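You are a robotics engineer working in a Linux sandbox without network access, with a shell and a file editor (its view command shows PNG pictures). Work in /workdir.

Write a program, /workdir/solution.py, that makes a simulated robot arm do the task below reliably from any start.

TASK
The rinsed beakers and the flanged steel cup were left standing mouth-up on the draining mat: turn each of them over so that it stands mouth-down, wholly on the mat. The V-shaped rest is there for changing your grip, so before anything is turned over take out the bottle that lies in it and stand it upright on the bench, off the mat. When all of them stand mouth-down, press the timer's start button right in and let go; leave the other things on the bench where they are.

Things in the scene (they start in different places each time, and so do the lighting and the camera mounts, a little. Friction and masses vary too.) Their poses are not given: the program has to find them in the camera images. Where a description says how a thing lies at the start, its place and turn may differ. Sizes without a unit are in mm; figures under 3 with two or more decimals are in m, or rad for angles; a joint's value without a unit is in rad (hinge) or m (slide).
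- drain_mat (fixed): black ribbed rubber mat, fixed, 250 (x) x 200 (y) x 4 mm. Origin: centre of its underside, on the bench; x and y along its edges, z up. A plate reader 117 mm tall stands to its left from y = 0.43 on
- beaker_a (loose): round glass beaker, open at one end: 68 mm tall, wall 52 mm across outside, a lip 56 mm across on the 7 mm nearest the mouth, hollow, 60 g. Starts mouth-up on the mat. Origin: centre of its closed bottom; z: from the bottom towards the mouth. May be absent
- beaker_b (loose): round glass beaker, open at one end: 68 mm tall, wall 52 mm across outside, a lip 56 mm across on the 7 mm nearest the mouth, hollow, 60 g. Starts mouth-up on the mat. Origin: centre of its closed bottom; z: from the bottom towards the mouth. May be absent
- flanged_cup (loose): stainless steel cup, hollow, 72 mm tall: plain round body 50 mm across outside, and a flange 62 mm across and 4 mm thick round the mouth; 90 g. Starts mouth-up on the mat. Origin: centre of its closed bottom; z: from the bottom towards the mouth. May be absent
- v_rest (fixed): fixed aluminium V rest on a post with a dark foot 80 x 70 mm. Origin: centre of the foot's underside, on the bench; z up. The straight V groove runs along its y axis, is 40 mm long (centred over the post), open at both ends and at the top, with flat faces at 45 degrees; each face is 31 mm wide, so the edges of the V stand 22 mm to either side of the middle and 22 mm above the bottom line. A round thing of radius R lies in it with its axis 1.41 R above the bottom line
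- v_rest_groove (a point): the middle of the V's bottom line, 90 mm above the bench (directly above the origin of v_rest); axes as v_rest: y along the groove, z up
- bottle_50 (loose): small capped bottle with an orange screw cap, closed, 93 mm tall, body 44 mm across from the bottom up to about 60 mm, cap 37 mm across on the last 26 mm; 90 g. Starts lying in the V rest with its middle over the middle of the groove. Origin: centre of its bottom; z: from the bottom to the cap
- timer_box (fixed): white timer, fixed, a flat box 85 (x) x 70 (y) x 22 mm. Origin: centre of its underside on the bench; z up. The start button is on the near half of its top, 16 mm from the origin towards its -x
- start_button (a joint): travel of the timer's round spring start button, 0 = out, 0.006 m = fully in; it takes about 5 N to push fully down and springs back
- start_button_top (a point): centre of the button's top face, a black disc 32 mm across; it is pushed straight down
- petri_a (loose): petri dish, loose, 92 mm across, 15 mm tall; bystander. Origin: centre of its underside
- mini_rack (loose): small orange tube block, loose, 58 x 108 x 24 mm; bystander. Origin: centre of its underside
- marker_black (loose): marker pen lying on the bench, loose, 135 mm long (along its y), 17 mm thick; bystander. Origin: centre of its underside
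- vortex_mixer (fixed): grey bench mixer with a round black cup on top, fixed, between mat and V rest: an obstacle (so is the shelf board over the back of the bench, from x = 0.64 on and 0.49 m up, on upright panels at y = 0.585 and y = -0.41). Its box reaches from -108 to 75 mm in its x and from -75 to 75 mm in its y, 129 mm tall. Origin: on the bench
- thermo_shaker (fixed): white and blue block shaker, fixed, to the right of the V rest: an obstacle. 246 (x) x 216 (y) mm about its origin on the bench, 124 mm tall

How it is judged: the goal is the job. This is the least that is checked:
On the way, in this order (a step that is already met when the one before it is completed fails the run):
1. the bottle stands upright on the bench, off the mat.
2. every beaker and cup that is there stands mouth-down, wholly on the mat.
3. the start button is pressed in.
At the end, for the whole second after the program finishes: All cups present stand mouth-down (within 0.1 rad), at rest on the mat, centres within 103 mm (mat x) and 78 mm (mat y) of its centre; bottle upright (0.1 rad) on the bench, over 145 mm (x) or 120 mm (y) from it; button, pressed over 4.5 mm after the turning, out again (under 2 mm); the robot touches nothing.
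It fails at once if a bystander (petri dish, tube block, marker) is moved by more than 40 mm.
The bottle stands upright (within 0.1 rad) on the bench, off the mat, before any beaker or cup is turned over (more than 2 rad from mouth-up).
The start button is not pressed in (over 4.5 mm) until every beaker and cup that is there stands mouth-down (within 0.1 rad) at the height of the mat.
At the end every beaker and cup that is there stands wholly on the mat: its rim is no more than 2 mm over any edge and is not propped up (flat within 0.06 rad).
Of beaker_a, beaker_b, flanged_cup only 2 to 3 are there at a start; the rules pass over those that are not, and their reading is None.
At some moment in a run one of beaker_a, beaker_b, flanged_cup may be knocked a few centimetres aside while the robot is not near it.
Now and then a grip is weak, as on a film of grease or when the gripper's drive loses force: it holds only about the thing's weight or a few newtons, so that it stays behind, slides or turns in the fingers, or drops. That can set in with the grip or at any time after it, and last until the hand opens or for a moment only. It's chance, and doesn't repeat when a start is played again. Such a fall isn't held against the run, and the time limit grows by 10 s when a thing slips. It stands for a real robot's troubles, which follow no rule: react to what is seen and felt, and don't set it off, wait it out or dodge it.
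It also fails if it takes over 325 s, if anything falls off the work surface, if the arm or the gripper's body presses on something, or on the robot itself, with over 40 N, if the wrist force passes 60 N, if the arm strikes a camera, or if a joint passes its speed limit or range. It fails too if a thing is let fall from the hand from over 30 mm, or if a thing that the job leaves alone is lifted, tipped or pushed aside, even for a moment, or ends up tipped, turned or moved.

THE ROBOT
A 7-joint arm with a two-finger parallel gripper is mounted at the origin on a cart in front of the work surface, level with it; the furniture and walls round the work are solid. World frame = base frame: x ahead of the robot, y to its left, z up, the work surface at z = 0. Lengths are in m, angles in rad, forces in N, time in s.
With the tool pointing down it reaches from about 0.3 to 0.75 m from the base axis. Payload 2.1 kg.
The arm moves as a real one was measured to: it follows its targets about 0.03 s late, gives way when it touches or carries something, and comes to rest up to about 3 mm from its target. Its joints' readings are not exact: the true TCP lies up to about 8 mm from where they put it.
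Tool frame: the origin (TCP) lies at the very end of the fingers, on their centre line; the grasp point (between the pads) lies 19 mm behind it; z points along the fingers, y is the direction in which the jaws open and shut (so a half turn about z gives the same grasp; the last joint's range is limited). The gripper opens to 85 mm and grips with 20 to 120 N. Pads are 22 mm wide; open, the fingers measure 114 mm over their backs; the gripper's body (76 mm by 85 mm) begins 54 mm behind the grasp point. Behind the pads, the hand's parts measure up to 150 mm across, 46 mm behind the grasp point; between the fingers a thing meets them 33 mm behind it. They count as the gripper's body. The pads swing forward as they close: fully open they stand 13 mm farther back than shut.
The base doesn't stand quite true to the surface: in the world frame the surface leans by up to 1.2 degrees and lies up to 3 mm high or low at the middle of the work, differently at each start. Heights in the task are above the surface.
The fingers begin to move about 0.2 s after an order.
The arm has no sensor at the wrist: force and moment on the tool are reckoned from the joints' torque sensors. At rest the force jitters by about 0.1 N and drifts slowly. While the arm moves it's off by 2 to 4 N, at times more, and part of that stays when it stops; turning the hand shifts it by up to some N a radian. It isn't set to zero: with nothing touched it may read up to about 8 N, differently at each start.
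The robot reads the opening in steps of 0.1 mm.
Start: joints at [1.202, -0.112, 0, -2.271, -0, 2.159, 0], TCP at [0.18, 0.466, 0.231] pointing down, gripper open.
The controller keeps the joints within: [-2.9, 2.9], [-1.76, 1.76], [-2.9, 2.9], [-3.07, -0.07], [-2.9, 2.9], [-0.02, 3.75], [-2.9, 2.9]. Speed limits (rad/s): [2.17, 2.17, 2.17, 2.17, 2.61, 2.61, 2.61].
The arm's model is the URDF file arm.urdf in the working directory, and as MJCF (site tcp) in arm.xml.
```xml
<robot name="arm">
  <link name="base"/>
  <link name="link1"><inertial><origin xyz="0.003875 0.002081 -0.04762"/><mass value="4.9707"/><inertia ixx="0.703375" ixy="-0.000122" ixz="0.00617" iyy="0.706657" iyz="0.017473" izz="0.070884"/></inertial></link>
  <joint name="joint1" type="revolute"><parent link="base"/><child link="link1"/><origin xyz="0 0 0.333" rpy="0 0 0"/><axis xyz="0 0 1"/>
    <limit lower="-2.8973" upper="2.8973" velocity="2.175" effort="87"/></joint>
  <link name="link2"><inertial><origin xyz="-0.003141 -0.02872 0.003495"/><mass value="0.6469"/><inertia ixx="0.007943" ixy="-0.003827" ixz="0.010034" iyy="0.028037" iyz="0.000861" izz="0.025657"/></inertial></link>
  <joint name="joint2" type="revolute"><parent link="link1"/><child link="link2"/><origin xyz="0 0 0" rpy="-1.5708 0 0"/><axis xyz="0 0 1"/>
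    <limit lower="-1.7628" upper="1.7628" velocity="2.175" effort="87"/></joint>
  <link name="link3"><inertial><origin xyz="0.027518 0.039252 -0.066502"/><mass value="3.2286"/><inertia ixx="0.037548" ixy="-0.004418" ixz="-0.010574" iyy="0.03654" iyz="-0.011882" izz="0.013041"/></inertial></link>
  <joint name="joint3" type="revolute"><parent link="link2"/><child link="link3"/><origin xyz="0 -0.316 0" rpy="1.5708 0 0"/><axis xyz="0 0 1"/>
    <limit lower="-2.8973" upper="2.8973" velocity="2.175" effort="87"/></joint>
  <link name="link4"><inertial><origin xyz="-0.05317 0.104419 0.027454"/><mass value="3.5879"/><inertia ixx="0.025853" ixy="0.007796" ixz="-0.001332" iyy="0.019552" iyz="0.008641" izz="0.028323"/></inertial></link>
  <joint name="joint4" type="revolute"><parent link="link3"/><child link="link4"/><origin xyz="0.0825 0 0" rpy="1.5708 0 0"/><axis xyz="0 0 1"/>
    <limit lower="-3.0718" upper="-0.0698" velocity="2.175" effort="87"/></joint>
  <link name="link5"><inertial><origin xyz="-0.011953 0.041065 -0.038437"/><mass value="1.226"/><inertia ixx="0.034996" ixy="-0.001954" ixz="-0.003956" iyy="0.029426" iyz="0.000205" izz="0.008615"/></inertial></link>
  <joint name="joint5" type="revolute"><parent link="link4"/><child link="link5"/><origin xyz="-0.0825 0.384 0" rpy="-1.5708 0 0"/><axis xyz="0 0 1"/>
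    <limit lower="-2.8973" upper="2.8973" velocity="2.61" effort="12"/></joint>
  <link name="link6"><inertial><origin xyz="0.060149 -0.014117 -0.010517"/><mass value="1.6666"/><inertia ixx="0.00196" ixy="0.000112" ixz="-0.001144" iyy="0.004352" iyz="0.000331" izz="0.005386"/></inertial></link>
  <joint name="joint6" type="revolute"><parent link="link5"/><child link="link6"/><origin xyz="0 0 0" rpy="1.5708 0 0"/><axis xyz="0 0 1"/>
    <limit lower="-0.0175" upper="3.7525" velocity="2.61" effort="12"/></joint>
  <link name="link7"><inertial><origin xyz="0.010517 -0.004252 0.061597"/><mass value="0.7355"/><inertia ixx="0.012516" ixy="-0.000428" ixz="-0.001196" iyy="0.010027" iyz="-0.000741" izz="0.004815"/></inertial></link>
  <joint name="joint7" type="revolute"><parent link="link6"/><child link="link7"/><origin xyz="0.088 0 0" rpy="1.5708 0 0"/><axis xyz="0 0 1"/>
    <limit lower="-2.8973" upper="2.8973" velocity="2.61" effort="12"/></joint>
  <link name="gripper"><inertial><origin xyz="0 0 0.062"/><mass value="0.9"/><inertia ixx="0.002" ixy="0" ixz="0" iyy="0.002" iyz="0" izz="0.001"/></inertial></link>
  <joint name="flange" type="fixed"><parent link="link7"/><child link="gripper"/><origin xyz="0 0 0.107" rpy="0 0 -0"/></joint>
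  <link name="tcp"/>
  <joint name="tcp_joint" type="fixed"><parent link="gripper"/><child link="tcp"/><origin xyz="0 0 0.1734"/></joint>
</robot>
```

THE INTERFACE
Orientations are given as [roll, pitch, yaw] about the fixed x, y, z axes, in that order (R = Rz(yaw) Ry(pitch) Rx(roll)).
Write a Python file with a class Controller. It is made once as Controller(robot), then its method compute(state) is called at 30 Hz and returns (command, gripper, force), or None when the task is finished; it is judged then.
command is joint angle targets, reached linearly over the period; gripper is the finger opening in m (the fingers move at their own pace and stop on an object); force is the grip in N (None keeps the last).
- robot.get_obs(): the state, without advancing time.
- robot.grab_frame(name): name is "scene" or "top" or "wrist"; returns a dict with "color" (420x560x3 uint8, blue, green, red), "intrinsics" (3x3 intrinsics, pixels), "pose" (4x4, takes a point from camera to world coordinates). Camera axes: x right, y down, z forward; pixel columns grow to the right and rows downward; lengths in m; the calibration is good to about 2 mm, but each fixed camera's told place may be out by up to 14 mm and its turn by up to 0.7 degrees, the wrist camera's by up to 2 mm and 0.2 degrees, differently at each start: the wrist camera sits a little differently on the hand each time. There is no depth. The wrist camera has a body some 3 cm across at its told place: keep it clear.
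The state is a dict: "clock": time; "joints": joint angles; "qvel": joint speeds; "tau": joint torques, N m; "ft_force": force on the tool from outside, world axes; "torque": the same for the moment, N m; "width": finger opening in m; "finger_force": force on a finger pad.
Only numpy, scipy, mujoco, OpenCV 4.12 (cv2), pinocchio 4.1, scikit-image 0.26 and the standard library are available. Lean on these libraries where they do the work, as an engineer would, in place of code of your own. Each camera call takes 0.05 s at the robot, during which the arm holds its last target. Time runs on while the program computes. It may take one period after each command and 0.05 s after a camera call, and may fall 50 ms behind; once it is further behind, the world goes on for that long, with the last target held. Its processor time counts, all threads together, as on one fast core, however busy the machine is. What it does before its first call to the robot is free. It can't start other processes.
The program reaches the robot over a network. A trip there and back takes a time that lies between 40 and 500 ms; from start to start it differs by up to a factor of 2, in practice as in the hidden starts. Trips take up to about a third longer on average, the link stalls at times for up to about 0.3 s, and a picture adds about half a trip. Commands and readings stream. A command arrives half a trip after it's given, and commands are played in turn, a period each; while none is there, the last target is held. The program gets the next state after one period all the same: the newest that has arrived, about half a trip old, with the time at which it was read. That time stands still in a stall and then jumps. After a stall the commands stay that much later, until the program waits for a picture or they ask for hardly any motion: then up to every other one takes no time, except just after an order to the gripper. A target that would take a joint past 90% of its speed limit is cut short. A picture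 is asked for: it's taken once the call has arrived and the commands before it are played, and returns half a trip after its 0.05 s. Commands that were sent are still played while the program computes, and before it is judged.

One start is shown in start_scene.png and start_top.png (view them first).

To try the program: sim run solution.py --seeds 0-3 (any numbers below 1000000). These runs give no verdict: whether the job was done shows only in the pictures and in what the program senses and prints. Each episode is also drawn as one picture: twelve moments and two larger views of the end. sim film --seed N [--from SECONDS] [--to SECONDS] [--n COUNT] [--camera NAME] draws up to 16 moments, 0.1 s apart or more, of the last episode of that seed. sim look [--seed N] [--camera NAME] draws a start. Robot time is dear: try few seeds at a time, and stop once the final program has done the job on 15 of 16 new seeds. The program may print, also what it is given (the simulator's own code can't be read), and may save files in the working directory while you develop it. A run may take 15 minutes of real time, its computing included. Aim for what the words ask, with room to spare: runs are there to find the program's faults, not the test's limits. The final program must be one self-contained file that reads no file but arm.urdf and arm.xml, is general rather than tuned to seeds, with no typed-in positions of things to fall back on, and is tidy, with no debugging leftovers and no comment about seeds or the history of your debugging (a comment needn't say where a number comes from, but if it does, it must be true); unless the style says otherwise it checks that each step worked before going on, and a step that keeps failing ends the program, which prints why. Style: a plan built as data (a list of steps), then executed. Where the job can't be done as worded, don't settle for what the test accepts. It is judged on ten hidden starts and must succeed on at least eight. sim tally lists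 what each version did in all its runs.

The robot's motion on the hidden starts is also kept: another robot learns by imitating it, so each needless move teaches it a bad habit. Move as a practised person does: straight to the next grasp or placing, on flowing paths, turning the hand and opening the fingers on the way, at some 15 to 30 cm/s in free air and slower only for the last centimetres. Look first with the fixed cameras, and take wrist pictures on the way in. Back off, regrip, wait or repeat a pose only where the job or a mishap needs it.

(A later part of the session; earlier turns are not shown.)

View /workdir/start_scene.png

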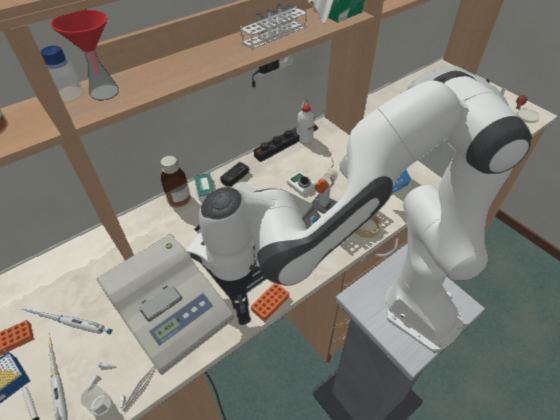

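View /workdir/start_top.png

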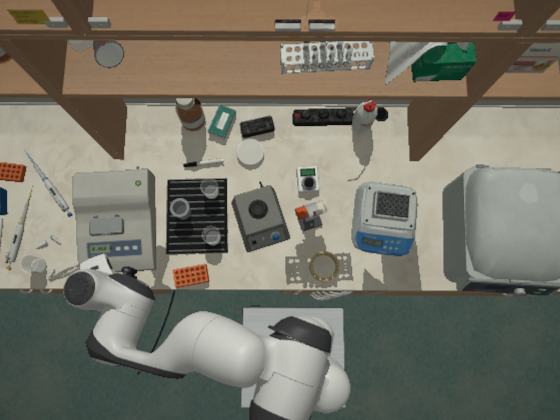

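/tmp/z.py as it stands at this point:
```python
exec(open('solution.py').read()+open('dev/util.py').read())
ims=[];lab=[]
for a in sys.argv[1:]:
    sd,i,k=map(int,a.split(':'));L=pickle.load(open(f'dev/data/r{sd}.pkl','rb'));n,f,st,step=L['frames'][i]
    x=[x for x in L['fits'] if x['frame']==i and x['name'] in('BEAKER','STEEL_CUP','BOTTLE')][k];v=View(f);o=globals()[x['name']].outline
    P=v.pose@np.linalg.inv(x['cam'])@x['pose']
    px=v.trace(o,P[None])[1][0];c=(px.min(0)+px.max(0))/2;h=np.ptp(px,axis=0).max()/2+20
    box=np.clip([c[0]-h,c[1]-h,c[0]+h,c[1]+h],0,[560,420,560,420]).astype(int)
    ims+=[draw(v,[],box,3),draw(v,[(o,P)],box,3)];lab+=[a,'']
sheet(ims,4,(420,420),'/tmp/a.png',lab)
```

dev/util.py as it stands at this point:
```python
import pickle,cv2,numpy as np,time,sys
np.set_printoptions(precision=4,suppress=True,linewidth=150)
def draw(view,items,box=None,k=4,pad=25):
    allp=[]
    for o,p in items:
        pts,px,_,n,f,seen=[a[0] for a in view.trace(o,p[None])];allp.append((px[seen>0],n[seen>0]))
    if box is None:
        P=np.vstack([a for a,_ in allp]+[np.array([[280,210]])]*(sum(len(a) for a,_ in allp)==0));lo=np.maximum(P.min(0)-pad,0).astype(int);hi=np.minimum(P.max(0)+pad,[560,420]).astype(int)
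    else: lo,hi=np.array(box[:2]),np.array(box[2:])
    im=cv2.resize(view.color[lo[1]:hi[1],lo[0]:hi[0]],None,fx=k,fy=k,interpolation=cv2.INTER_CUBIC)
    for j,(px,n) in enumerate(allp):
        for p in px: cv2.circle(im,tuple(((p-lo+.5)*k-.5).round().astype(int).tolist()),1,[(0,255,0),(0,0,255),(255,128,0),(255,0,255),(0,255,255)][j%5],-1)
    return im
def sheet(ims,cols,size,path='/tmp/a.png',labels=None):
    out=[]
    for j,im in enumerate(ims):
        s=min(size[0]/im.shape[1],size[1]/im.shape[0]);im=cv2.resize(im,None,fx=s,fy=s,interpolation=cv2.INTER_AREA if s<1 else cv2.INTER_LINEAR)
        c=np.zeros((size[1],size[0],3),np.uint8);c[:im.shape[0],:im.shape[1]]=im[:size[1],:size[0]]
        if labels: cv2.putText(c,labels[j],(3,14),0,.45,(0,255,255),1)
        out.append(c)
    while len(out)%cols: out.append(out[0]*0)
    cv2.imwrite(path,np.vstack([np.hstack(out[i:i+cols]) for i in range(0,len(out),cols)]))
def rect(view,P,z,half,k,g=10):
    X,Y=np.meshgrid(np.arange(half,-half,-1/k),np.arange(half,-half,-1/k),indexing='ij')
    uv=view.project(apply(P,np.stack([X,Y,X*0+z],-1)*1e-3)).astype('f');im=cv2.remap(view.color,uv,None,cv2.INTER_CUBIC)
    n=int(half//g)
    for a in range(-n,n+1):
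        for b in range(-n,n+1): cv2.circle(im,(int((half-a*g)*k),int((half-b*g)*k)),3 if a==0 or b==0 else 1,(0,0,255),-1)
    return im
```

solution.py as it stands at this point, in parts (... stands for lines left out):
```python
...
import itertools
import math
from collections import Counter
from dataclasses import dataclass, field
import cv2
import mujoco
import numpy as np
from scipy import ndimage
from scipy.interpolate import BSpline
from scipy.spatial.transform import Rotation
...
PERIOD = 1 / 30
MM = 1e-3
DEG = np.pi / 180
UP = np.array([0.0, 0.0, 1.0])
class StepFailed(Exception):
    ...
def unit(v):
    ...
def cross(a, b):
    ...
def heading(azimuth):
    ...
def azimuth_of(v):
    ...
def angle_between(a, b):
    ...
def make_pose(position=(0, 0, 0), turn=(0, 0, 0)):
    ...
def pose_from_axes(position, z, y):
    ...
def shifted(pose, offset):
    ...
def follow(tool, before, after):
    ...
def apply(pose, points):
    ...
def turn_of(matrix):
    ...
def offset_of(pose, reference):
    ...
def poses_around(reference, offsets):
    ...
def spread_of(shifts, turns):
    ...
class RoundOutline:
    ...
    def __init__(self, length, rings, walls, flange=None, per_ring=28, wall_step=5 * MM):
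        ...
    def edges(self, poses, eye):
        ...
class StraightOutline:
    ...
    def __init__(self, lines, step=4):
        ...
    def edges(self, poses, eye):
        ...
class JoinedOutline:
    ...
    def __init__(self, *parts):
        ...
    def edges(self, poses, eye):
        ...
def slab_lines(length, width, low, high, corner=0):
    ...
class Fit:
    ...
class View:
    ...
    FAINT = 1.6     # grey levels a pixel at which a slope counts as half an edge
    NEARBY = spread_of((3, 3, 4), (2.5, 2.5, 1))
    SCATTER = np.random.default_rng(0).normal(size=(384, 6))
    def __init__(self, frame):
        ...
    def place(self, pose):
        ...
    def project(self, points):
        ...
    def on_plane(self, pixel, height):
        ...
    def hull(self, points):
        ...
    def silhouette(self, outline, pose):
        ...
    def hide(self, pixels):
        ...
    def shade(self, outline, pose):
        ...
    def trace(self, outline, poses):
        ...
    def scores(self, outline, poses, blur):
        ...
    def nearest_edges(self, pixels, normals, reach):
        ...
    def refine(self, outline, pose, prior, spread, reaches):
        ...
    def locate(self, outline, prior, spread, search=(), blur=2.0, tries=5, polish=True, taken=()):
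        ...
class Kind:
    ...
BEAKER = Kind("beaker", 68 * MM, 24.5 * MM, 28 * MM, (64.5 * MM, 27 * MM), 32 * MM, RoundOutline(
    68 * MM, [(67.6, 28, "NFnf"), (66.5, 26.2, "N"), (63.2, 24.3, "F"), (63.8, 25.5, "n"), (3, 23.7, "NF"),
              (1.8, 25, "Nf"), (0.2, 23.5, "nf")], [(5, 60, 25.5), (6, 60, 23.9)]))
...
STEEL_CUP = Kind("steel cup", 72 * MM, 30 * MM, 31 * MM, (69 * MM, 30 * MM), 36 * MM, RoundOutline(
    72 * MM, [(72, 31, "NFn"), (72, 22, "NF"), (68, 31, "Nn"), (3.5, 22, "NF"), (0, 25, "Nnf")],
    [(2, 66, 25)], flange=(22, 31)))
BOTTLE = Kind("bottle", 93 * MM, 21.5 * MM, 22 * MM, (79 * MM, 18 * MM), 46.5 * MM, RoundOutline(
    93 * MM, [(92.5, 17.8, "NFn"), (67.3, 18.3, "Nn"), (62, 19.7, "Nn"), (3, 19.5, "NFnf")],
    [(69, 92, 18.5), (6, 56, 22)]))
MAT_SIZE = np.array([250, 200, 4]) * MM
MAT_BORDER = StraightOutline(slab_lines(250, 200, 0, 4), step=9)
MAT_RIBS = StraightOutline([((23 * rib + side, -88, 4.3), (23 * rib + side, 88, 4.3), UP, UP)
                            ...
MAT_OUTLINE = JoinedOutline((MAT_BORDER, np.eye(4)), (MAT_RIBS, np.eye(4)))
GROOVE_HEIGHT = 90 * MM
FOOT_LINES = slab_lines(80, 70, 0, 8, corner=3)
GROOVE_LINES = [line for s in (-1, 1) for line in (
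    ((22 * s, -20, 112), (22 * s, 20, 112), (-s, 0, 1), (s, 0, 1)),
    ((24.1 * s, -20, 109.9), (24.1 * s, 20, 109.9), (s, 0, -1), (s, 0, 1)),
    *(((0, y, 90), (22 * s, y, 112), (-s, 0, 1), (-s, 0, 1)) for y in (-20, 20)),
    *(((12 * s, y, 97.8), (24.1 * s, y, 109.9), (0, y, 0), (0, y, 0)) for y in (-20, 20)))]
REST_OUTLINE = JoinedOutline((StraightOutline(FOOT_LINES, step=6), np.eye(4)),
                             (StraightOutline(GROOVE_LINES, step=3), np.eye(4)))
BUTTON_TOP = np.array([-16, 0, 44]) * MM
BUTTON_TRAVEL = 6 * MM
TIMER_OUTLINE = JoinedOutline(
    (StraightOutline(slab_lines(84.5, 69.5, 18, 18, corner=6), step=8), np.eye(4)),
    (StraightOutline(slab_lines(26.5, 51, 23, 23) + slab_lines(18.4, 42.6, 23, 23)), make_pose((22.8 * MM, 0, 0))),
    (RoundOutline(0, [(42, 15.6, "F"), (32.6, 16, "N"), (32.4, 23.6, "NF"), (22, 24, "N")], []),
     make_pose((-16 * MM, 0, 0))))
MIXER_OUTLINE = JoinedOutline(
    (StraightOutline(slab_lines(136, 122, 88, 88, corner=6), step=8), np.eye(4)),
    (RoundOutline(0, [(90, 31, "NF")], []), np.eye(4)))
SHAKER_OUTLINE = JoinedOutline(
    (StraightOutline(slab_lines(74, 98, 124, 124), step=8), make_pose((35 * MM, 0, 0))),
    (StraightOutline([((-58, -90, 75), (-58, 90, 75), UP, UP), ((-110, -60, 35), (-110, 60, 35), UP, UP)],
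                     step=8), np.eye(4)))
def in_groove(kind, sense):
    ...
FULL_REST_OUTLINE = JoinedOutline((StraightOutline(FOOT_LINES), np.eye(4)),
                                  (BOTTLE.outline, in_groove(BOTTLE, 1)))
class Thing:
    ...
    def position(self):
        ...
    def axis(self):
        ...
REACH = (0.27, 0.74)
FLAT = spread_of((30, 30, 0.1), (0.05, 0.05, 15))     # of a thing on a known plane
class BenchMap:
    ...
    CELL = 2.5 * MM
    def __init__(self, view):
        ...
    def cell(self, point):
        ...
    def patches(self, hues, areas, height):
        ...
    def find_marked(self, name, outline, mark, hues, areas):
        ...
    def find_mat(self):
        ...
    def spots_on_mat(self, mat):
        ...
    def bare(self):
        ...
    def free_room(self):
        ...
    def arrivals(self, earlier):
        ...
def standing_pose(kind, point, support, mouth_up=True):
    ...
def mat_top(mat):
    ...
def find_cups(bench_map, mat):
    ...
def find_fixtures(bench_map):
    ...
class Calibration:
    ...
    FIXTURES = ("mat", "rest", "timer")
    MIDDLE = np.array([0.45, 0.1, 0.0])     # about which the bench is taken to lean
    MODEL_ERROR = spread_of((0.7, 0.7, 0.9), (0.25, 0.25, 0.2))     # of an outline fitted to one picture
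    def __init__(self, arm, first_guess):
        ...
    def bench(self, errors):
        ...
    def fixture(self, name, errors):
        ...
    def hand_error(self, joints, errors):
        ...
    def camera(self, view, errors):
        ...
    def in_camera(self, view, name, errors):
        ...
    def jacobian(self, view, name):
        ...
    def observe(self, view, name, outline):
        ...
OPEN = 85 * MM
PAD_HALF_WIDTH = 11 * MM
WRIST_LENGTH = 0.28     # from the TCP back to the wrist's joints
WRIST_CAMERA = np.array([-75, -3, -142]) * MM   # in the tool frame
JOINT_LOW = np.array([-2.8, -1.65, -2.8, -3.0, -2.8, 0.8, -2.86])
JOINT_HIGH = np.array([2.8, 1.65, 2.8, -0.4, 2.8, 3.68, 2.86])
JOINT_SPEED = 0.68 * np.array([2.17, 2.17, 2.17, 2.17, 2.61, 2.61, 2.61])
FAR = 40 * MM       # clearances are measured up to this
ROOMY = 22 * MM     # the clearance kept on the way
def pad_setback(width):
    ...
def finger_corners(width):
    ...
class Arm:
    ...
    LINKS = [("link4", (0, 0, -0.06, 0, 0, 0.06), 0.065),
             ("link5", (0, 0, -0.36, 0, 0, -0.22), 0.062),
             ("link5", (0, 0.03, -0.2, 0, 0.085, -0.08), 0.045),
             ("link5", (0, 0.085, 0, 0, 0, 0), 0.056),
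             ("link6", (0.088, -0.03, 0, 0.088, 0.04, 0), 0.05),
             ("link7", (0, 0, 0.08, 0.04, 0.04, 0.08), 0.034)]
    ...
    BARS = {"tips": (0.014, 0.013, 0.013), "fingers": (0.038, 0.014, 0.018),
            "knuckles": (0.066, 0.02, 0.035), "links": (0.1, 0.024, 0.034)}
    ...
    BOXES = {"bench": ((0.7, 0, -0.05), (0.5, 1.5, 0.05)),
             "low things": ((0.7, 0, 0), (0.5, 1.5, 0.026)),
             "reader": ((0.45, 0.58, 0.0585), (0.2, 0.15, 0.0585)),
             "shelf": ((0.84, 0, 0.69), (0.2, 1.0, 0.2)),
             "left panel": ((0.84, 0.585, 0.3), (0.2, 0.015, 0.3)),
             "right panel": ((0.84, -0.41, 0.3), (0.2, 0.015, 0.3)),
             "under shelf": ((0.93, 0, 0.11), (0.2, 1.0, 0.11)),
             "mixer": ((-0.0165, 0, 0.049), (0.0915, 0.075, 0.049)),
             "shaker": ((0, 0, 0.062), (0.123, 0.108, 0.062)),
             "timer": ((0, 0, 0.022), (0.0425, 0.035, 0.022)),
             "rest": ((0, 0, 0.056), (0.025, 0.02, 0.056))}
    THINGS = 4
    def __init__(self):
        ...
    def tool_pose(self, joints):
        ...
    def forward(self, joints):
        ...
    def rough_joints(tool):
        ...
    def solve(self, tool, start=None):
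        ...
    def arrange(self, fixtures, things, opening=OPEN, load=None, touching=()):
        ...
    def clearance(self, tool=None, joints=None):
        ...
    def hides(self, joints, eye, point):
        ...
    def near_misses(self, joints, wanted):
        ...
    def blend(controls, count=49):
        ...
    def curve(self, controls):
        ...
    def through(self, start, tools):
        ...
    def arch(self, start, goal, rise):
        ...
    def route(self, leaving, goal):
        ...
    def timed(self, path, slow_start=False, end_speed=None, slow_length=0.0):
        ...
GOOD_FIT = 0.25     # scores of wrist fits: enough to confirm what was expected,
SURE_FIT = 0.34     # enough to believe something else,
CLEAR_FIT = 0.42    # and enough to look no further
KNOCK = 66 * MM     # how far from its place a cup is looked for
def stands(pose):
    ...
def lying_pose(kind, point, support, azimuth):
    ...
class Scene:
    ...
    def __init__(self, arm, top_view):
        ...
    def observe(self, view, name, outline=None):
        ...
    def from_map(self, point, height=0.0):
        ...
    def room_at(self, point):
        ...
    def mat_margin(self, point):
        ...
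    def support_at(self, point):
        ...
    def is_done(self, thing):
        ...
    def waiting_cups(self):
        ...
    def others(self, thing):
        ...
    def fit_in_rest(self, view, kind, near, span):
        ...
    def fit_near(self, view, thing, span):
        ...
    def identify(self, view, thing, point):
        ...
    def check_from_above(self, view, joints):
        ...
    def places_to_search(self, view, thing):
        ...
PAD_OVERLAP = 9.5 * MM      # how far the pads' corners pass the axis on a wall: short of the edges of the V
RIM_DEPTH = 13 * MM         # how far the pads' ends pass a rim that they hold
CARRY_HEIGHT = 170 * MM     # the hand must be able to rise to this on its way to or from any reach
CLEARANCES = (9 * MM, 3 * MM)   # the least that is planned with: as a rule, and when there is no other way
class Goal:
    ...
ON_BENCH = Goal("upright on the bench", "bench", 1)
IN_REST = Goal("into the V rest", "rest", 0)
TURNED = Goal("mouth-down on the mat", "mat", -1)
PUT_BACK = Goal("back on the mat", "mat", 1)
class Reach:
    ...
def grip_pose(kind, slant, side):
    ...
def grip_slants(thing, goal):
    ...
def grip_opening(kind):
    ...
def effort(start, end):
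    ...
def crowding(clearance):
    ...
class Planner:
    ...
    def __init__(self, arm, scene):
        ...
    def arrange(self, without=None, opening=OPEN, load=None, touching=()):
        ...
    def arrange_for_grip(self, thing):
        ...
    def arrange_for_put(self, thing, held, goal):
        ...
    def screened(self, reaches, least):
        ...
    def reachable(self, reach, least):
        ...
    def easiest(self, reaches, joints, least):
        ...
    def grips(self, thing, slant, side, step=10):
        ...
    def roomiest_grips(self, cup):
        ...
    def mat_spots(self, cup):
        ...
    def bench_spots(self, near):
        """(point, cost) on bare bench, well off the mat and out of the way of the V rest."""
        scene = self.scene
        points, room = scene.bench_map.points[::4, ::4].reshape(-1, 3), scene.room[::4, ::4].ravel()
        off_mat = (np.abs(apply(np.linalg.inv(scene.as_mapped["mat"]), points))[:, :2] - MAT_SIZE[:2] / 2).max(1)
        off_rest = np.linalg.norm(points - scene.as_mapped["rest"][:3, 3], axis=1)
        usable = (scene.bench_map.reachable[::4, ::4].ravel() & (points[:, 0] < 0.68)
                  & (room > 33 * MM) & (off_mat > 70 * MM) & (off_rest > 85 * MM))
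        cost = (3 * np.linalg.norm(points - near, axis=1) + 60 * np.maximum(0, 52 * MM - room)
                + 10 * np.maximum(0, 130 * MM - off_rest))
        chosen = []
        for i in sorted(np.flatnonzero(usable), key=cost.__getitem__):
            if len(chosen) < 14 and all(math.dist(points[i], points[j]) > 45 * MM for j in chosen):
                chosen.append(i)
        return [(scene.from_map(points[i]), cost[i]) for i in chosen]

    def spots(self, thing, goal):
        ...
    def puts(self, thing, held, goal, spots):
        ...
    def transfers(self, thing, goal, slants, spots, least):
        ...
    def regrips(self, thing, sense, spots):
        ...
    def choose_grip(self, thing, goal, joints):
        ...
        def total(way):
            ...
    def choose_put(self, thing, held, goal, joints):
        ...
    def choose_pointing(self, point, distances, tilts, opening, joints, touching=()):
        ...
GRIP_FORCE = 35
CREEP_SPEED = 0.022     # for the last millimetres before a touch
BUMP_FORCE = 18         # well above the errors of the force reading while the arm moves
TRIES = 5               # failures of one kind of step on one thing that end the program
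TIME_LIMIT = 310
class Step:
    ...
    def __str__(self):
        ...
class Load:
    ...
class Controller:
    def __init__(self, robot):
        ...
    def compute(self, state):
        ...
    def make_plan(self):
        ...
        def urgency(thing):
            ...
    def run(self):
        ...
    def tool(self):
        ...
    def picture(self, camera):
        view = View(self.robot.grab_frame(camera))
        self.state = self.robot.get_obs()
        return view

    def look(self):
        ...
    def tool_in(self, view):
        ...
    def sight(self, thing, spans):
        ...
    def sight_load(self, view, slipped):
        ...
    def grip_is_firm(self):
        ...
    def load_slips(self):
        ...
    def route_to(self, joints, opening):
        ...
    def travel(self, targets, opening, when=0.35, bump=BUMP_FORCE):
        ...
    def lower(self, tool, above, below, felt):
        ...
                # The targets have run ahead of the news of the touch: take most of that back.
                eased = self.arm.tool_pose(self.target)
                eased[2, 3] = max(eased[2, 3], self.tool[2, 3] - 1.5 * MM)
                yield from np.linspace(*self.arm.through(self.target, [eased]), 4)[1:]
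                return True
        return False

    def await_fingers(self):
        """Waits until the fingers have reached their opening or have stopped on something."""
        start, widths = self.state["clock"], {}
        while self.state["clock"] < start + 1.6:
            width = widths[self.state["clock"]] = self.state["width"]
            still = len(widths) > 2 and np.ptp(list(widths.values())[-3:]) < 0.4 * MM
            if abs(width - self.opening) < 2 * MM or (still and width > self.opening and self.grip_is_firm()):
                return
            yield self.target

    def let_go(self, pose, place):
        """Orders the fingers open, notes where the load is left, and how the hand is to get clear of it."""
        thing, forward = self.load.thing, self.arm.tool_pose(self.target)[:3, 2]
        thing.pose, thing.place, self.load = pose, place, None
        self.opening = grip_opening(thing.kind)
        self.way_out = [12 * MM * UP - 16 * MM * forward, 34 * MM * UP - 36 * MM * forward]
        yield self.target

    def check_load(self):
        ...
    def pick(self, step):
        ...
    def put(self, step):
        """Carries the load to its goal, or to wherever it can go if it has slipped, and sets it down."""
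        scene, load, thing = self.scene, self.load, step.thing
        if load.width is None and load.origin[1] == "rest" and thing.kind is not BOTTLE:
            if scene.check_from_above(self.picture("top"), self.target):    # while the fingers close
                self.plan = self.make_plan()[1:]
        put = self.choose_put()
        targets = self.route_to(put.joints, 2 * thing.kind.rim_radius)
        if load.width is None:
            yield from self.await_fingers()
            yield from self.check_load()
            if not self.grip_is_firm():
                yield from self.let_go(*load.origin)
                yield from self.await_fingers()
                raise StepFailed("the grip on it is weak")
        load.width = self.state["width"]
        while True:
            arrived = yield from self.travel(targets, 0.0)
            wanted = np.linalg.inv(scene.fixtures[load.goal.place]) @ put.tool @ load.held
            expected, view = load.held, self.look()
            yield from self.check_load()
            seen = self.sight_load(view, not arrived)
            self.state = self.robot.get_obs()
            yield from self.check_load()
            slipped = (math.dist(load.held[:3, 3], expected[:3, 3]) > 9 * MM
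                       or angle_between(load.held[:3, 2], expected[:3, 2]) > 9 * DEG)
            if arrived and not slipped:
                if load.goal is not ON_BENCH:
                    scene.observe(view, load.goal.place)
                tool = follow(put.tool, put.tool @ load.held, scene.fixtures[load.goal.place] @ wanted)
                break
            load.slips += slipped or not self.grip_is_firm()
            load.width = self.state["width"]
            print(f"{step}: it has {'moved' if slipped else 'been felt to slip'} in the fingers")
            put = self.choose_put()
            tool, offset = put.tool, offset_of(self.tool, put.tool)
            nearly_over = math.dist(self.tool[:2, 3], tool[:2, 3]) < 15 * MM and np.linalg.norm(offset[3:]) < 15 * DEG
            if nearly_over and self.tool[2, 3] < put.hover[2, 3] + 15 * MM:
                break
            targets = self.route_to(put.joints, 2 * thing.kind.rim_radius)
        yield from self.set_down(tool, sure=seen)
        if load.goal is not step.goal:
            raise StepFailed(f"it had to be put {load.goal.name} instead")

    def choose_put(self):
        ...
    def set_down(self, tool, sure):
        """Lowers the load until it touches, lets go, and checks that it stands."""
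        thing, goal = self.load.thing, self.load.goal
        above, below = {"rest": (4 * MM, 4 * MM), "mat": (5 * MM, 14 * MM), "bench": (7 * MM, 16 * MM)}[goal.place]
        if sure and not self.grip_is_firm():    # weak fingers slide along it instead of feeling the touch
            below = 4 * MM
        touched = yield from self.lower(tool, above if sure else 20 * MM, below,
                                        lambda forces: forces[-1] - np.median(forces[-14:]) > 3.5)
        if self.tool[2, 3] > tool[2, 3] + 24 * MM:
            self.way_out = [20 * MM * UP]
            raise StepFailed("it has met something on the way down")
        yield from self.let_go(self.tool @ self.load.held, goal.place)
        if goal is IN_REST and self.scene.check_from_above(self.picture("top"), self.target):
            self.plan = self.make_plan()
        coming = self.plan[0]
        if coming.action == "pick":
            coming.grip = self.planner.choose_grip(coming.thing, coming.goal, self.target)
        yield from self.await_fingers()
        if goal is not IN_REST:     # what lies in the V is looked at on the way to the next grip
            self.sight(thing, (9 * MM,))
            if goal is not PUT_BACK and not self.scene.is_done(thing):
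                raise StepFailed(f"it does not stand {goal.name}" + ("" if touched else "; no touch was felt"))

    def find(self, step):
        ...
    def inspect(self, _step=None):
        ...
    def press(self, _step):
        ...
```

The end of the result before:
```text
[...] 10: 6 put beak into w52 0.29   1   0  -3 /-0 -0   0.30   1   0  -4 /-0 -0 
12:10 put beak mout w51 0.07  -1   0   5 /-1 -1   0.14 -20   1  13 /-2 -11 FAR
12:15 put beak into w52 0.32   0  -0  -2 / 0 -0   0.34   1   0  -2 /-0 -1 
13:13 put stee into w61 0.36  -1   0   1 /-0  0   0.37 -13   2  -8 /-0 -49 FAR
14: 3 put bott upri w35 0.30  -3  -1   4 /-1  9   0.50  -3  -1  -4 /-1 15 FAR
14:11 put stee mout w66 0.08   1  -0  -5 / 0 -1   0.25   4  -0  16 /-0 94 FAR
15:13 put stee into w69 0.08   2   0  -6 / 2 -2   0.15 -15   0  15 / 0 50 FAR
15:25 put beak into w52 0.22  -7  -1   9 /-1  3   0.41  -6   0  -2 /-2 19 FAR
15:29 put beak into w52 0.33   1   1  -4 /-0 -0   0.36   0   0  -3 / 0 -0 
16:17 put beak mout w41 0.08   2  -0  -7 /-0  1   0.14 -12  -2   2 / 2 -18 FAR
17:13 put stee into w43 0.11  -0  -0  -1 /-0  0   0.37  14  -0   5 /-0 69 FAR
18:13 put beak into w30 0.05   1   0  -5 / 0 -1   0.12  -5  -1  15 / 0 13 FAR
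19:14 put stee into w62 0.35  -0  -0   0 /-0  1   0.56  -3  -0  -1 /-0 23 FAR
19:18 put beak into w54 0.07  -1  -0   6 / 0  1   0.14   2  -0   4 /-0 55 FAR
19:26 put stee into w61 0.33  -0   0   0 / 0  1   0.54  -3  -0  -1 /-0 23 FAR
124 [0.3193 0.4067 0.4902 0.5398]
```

```bash
cd /workdir && python3 - <<'P'
p='dev/p6_ctl.py';s=open(p).read()
i=s.index("    def await_fingers(");j=s.index("    def let_go(")
s=s[:i]+'''    def await_fingers(self):
        """Waits until the fingers have reached their opening or have stopped on something."""
        start, widths = self.state["clock"], {}
        while self.state["clock"] < start + 1.6:
            width = widths[self.state["clock"]] = self.state["width"]
            # Fingers that do not press may simply not have started yet.
            count = 3 if width > self.opening and self.grip_is_firm() else 15
            still = len(widths) >= count and np.ptp(list(widths.values())[-count:]) < 0.4 * MM
            if still or abs(width - self.opening) < 2 * MM:
                return
            yield self.target

'''+s[j:]
s=s.replace('''            self.state = self.robot.get_obs()
            yield from self.check_load()
''','''            if not (seen or arrived):
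                yield from self.await_fingers()
                yield from self.check_load()
''')
s=s.replace('''        if self.tool[2, 3] > tool[2, 3] + 24 * MM:''','''        yield from self.check_load()
        if self.tool[2, 3] > tool[2, 3] + 24 * MM:''')
open(p,'w').write(s)
P
cat dev/p[1-6]_*.py > solution.py
cat > dev/speed.py <<'P'
exec(open('solution.py').read()+open('dev/util.py').read())
A=Arm();rows=[]
for sd in sys.argv[1:]:
    L=pickle.load(open(f'dev/data/r{sd}.pkl','rb'));D={st['clock']:st for st,_,_ in L['ticks']};t=np.array(sorted(D));P=np.array([A.forward(D[k]['joints']) for k in t]);w=np.array([D[k]['width'] for k in t])
    tt=np.arange(t[0],t[-1],1/15);p=np.column_stack([np.interp(tt,t,P[:,i,3]) for i in range(3)]);v=np.linalg.norm(np.diff(p,axis=0),axis=1)*15
    print(sd,'len %.2f m'%(v.sum()/15),'still %.0f%%'%(100*np.mean(v<.01)),'slow %.0f%%'%(100*np.mean((v>=.01)&(v<.1))),'>15cm/s %.0f%%'%(100*np.mean(v>.15)),'max %.2f'%v.max())
    for a in range(0,int(t[-1]),36):
        im=np.full((200,1800,3),255,np.uint8);X=lambda x:((x-a)*50).astype(int)
        for y in (.15,.3): cv2.line(im,(0,int(195-y*500)),(1800,int(195-y*500)),(220,220,220))
        cv2.polylines(im,[np.c_[X(tt[1:]),195-v*500].astype(np.int32)],False,(0,0,0));cv2.polylines(im,[np.c_[X(t),195-P[:,2,3]*500].astype(np.int32)],False,(255,100,0));cv2.polylines(im,[np.c_[X(t),195-w*500].astype(np.int32)],False,(0,170,0))
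        for n,f,st,_ in L['frames']: cv2.putText(im,n[0],(int(X(np.array(st['clock']))),14),0,.5,(0,0,255))
        rows.append(im)
cv2.imwrite('/tmp/a.png',np.vstack(rows))
P
python3 dev/speed.py 4 10
```

View /tmp/a.png

```text
4 len 6.96 m still 26% slow 30% >15cm/s 35% max 0.49
10 len 5.96 m still 24% slow 28% >15cm/s 41% max 0.37
```

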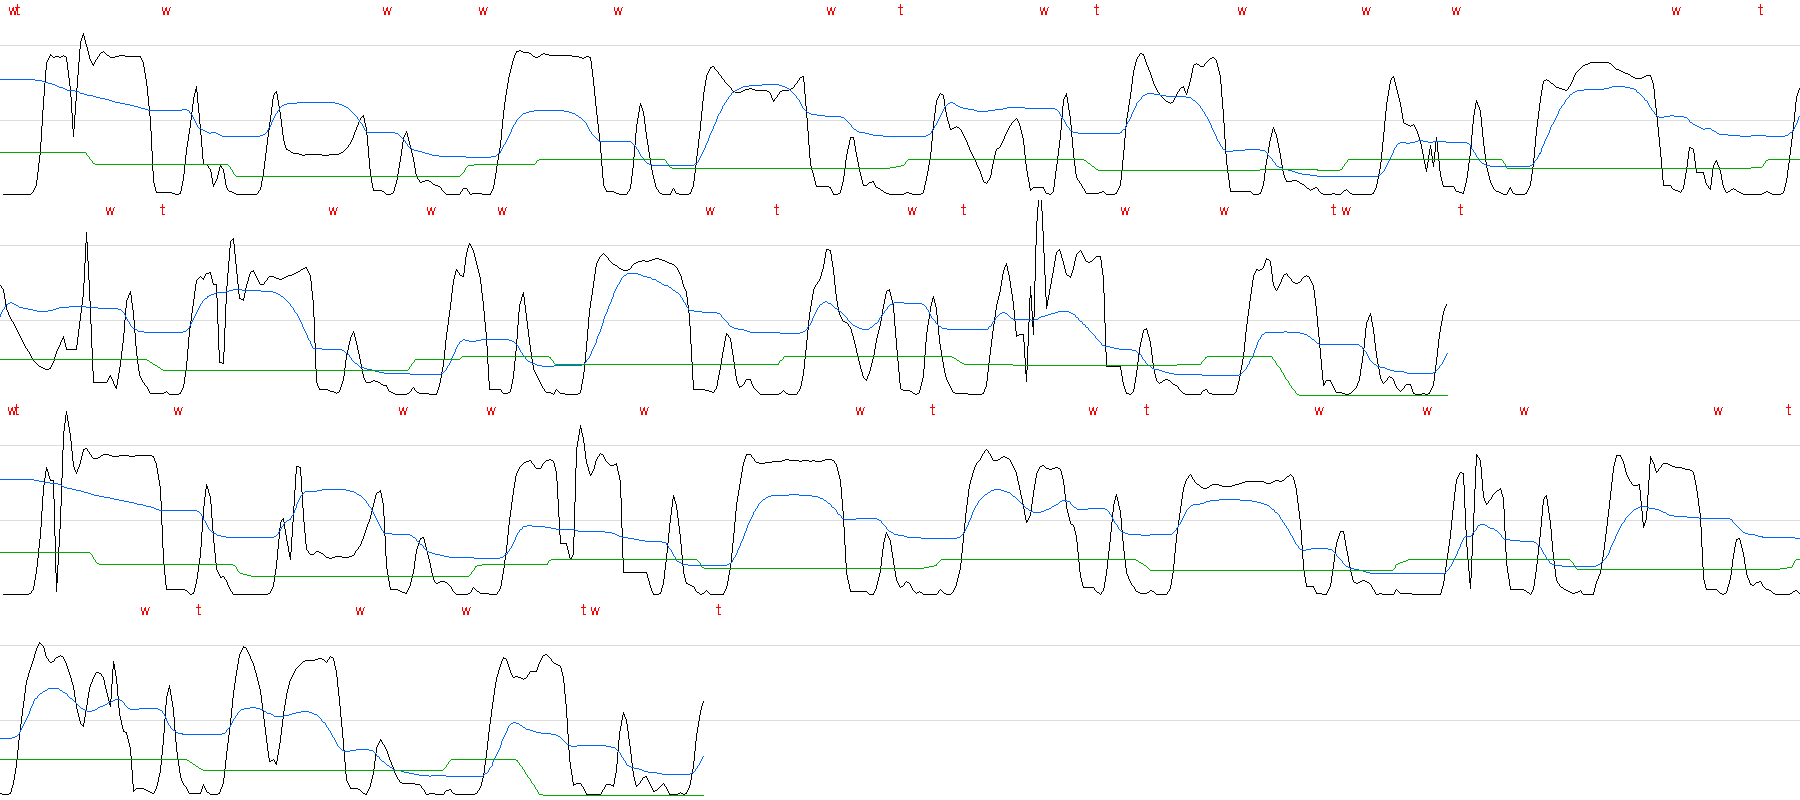

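```bash
cd /workdir && cat > /tmp/r.py <<'P'
exec(open('solution.py').read()+open('dev/util.py').read())
import glob
A=Arm();ims=[];lab=[]
def first(sd):
    try: L=pickle.load(open(f'dev/data/r{sd}.pkl','rb'));return L['frames'][1][1],L
    except FileNotFoundError: return pickle.load(open(f'dev/data/f{sd}.pkl','rb'))['top'],None
for sd in range(20):
    f,L=first(sd);S=Scene(A,View(f));P=Planner(A,S);B=S.bench_map;im=B.color.copy();im[~B.bare()]=im[~B.bare()]*.6+(0,0,100)
    for k,(p,c) in enumerate(P.bench_spots(S.bottle.position)[:8]): cv2.circle(im,B.cell(p)[::-1],9,(0,200,0) if k<3 else (255,0,0),2 if k<3 else 1)
    ims.append(im[::-1,::-1][20:,130:350]);lab.append(str(sd))
    if L and L['frames'][-1][0]=='top' and 'Done' in L['notes'][-1][1]:
        n,f,st,_=L['frames'][-1];v=View(f);q=st['joints'];T=A.tool_pose(q)
        corners = np.vstack([A.bare_data.xpos[1:], T[:3, 3] - 0.06 * T[:3, 2]]);spine = np.linspace(corners[:-1], corners[1:], 6).reshape(-1, 3)
        print(sd,v.eye.round(2),[round(np.linalg.norm(np.cross(spine-v.eye,unit(S.from_map(p,.038)-v.eye)),axis=1).min()*1e3) for p in BenchMap(v).spots_on_mat(S.as_mapped['mat'])])
sheet(ims,5,(330,360),'/tmp/a.png',lab)
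P
python3 /tmp/r.py
```

View /tmp/a.png

```text
3 [0.12 0.06 1.6 ] [234, 294, 231]
4 [0.16 0.08 1.58] [214, 287, 217]
5 [0.12 0.05 1.6 ] [189, 243, 258]
6 [0.15 0.05 1.62] [200, 281, 236]
7 [0.13 0.06 1.58] [197, 276, 247]
8 [0.13 0.08 1.61] [247, 289]
9 [0.15 0.09 1.61] [199, 270, 267]
10 [0.16 0.05 1.62] [273, 224]
11 [0.11 0.08 1.58] [212, 271, 223]
12 [0.1  0.08 1.61] [226, 288]
13 [0.16 0.05 1.6 ] [286, 322, 294]
15 [0.12 0.03 1.58] [268, 205, 264]
19 [0.11 0.05 1.6 ] [213, 283, 269]
```

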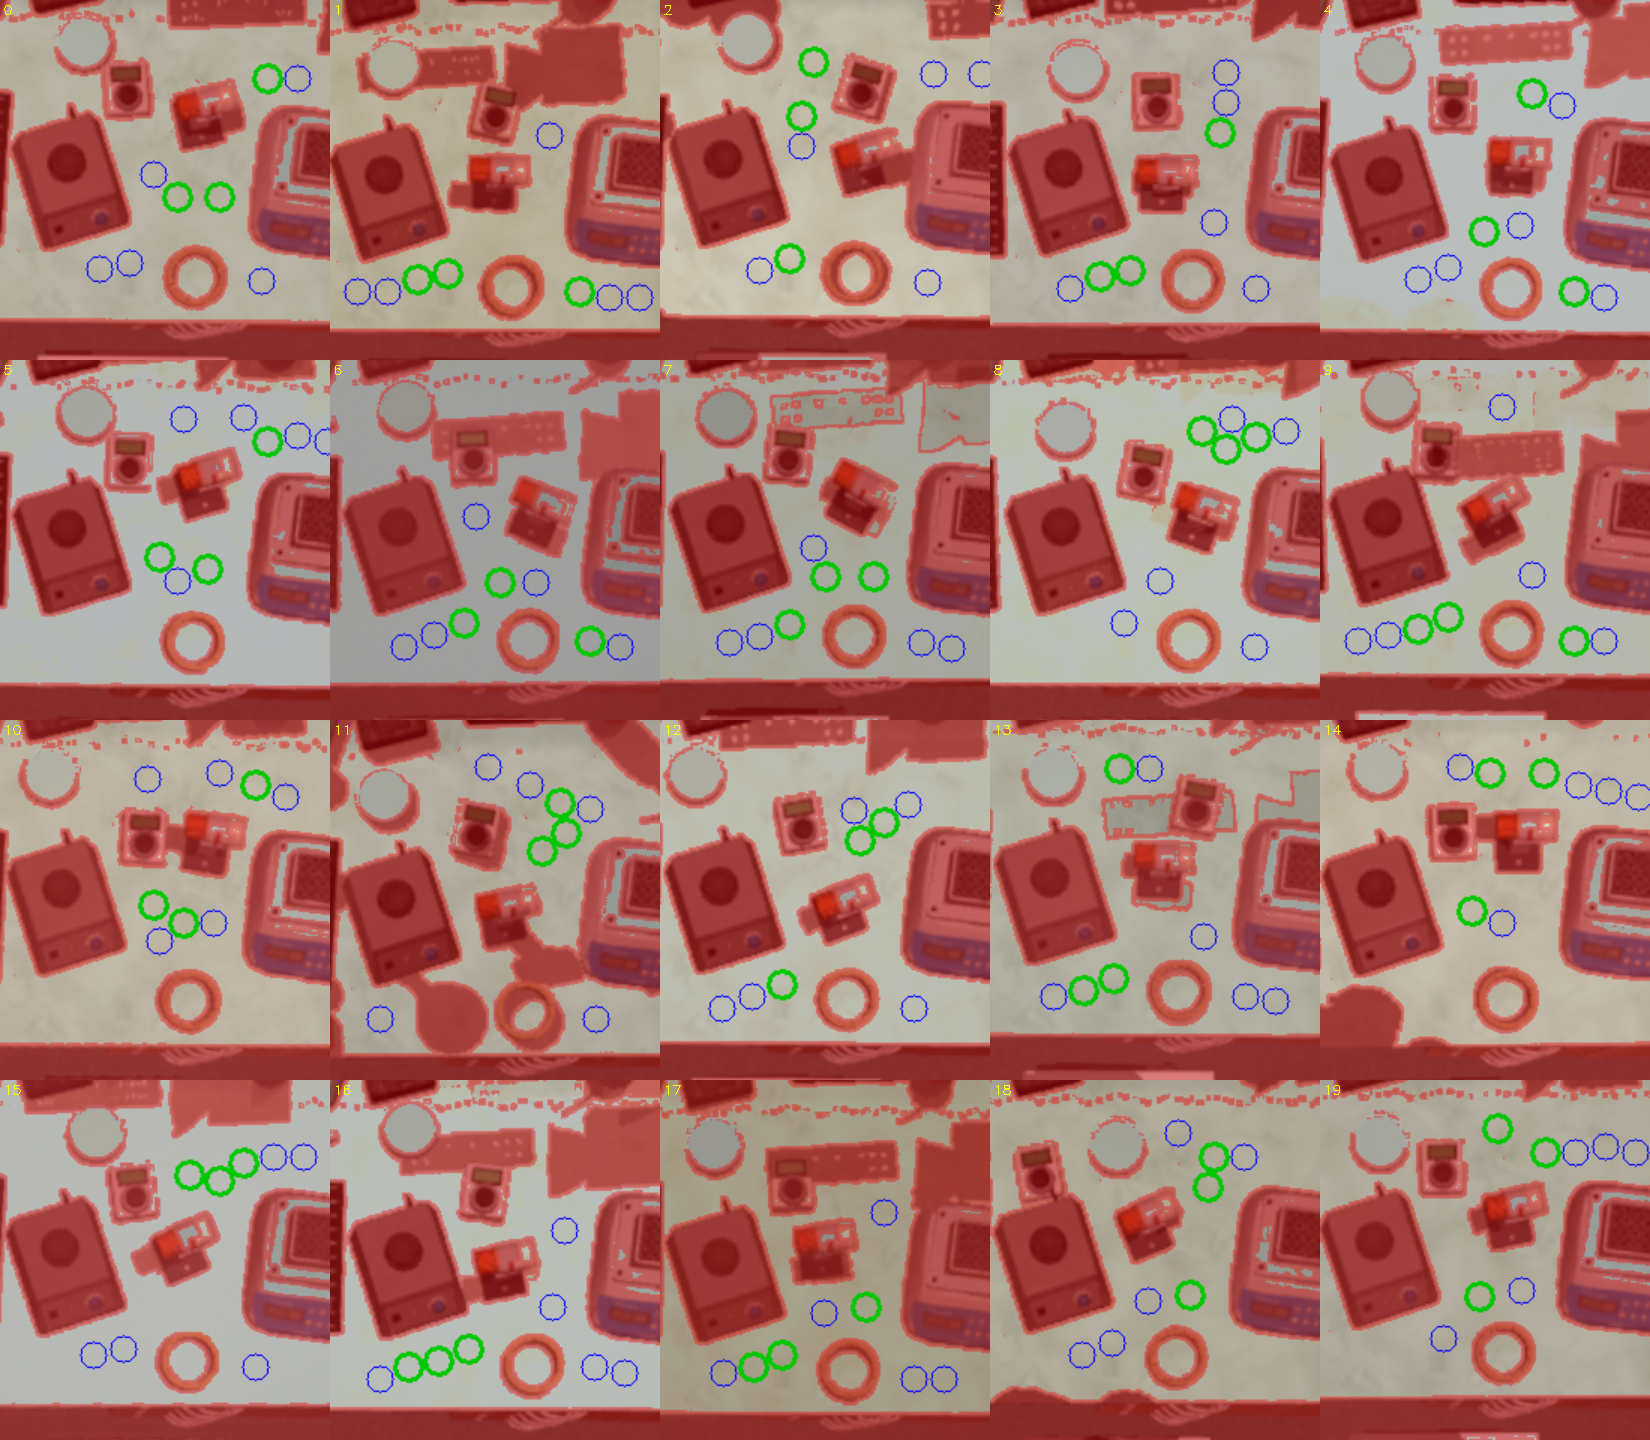

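```bash
cd /workdir && python3 - <<'P'
p='dev/p5_plan.py';s=open(p).read()
s=s.replace('''        usable = (scene.bench_map.reachable[::4, ::4].ravel() & (points[:, 0] < 0.68)
                  & (room > 33 * MM) & (off_mat > 70 * MM) & (off_rest > 85 * MM))
''','''        # A clear patch no wider than the petri dish may be its lid.
        clear = ndimage.binary_propagation(scene.room > 48 * MM, mask=scene.room > 28 * MM)
        usable = ((clear & scene.bench_map.reachable)[::4, ::4].ravel() & (points[:, 0] < 0.68)
                  & (room > 33 * MM) & (off_mat > 70 * MM) & (off_rest > 85 * MM))
''')
open(p,'w').write(s)
P
cat dev/p[1-6]_*.py > solution.py
cat > dev/b.py <<'P'
exec(open('solution.py').read()+open('dev/util.py').read())
from multiprocessing import Pool
def first(sd):
    try: L=pickle.load(open(f'dev/data/r{sd}.pkl','rb'));return L['frames'][1][1]
    except FileNotFoundError: return pickle.load(open(f'dev/data/f{sd}.pkl','rb'))['top']
def one(a):
    sd,salt=a;rng=np.random.default_rng([sd,salt]);C=Controller(None);arm=C.arm;S=C.scene=Scene(arm,View(first(sd)));P=C.planner=Planner(arm,S)
    q=C.target=np.array([1.202,-0.112,0,-2.271,0,2.159,0]);plan=C.make_plan();tot=0;cpu=0;mc=1;n=0;log=[];kn=rng.integers(1,6) if salt else -1;fails=0
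    nb=len(P.bench_spots(S.bottle.position))
    while plan:
        st=plan.pop(0);t=time.process_time()
        try:
            if st.action=='pick':
                if n==kn:
                    kn=-1;cs=[c for c in S.cups if c.place=='mat'];c=cs[rng.integers(len(cs))]
                    for _ in range(50):
                        d=heading(rng.uniform(0,7))*rng.uniform(.03,.055)
                        if all(math.dist(c.position+d,o)>.066 for o in S.others(c)) and np.abs(apply(np.linalg.inv(S.fixtures['mixer']),c.position+d)[1])>.1 and (c.position+d)[1]<.395: c.pose=shifted(c.pose,d);log.append('K');break
                    plan=C.make_plan();continue
                th=st.thing;g=P.choose_grip(th,st.goal,q)
                if g is None: th.hemmed_in=True;raise StepFailed('no grip '+str(st))
                a=C.route_to(g.joints,grip_opening(th.kind));C.opening=0;q=C.target=arm.solve(g.tool,g.joints);C.load=Load(th,np.linalg.inv(g.tool)@th.pose,st.goal,None);th.place='hand';th.hemmed_in=False;C.way_out=[.022*UP,.045*UP];mc=min(mc,g.clearance);n+=1
            elif st.action=='put':
                p=C.choose_put();th=st.thing;a=C.route_to(p.joints,2*th.kind.rim_radius);q=C.target=arm.solve(p.tool,p.joints);g=C.load.goal
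                list(C.let_go(p.tool@C.load.held,g.place));mc=min(mc,p.clearance)
                if g is not st.goal: raise StepFailed('other goal')
            elif st.action=='press':
                r=P.choose_pointing(apply(S.fixtures['timer'],BUTTON_TOP),(0,.055),(0,8*DEG,16*DEG),0.,q,('timer',));a=C.route_to(r.joints,0);C.pressed=True
            else: continue
            tot+=len(a)/30;cpu=max(cpu,time.process_time()-t)
        except StepFailed as e:
            log.append(f'{st.action}:{e}'[:60]);fails+=1
            if fails>4: log.append('FAILED');break
            plan=C.make_plan()
    return sd,salt,nb,n,tot,cpu,mc,log
if __name__=='__main__':
    R=Pool(8).map(one,[(s,k) for s in range(int(sys.argv[1])) for k in range(int(sys.argv[2]))],1)
    for sd,salt,nb,n,tot,cpu,mc,log in R:
        if len(log)>1 or(log and log!=['K']) or mc<.006 or (nb<6 and not salt): print(sd,salt,nb,n,f'{tot:.1f}s cpu {cpu:.2f} clr {mc*1e3:.0f}',log)
    print(len(R),'per move %.2f'%np.mean([r[4]/(2*r[3]+1) for r in R]),'cpu',np.percentile([r[5] for r in R],[50,90,100]))
P
nproc; OMP_NUM_THREADS=1 OPENBLAS_NUM_THREADS=1 python3 dev/b.py 20 8
```

```text
4
4 4 14 7 35.9s cpu 0.23 clr 5 ['K']
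5 2 14 7 36.0s cpu 0.87 clr 15 ['K', 'press:a pose on the way is out of reach', 'press:a pose on the way is out of reach', 'press:a pose on the way is out of reach', 'press:a pose on the way is out of reach', 'press:a pose on the way is out of reach', 'FAILED']
5 7 14 7 36.0s cpu 0.87 clr 11 ['K', 'press:a pose on the way is out of reach', 'press:a pose on the way is out of reach', 'press:a pose on the way is out of reach', 'press:a pose on the way is out of reach', 'press:a pose on the way is out of reach', 'FAILED']
10 4 14 5 26.1s cpu 0.19 clr 22 ['K', 'press:a pose on the way is out of reach', 'press:a pose on the way is out of reach', 'press:a pose on the way is out of reach', 'press:a pose on the way is out of reach', 'press:a pose on the way is out of reach', 'FAILED']
10 7 14 5 25.4s cpu 0.12 clr 17 ['K', 'press:a pose on the way is out of reach', 'press:a pose on the way is out of reach', 'press:a pose on the way is out of reach', 'press:a pose on the way is out of reach', 'press:a pose on the way is out of reach', 'FAILED']
14 5 14 7 35.4s cpu 0.24 clr 13 ['K', 'press:a pose on the way is out of reach', 'press:a pose on the way is out of reach', 'press:a pose on the way is out of reach', 'press:a pose on the way is out of reach', 'press:a pose on the way is out of reach', 'FAILED']
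14 7 14 5 24.8s cpu 0.21 clr 21 ['K', 'pick:a pose on the way is out of reach', 'pick:a pose on the way is out of reach', 'pick:a pose on the way is out of reach', 'pick:a pose on the way is out of reach', 'pick:a pose on the way is out of reach', 'FAILED']
160 per move 2.39 cpu [0.2174 0.3711 0.9703]
```

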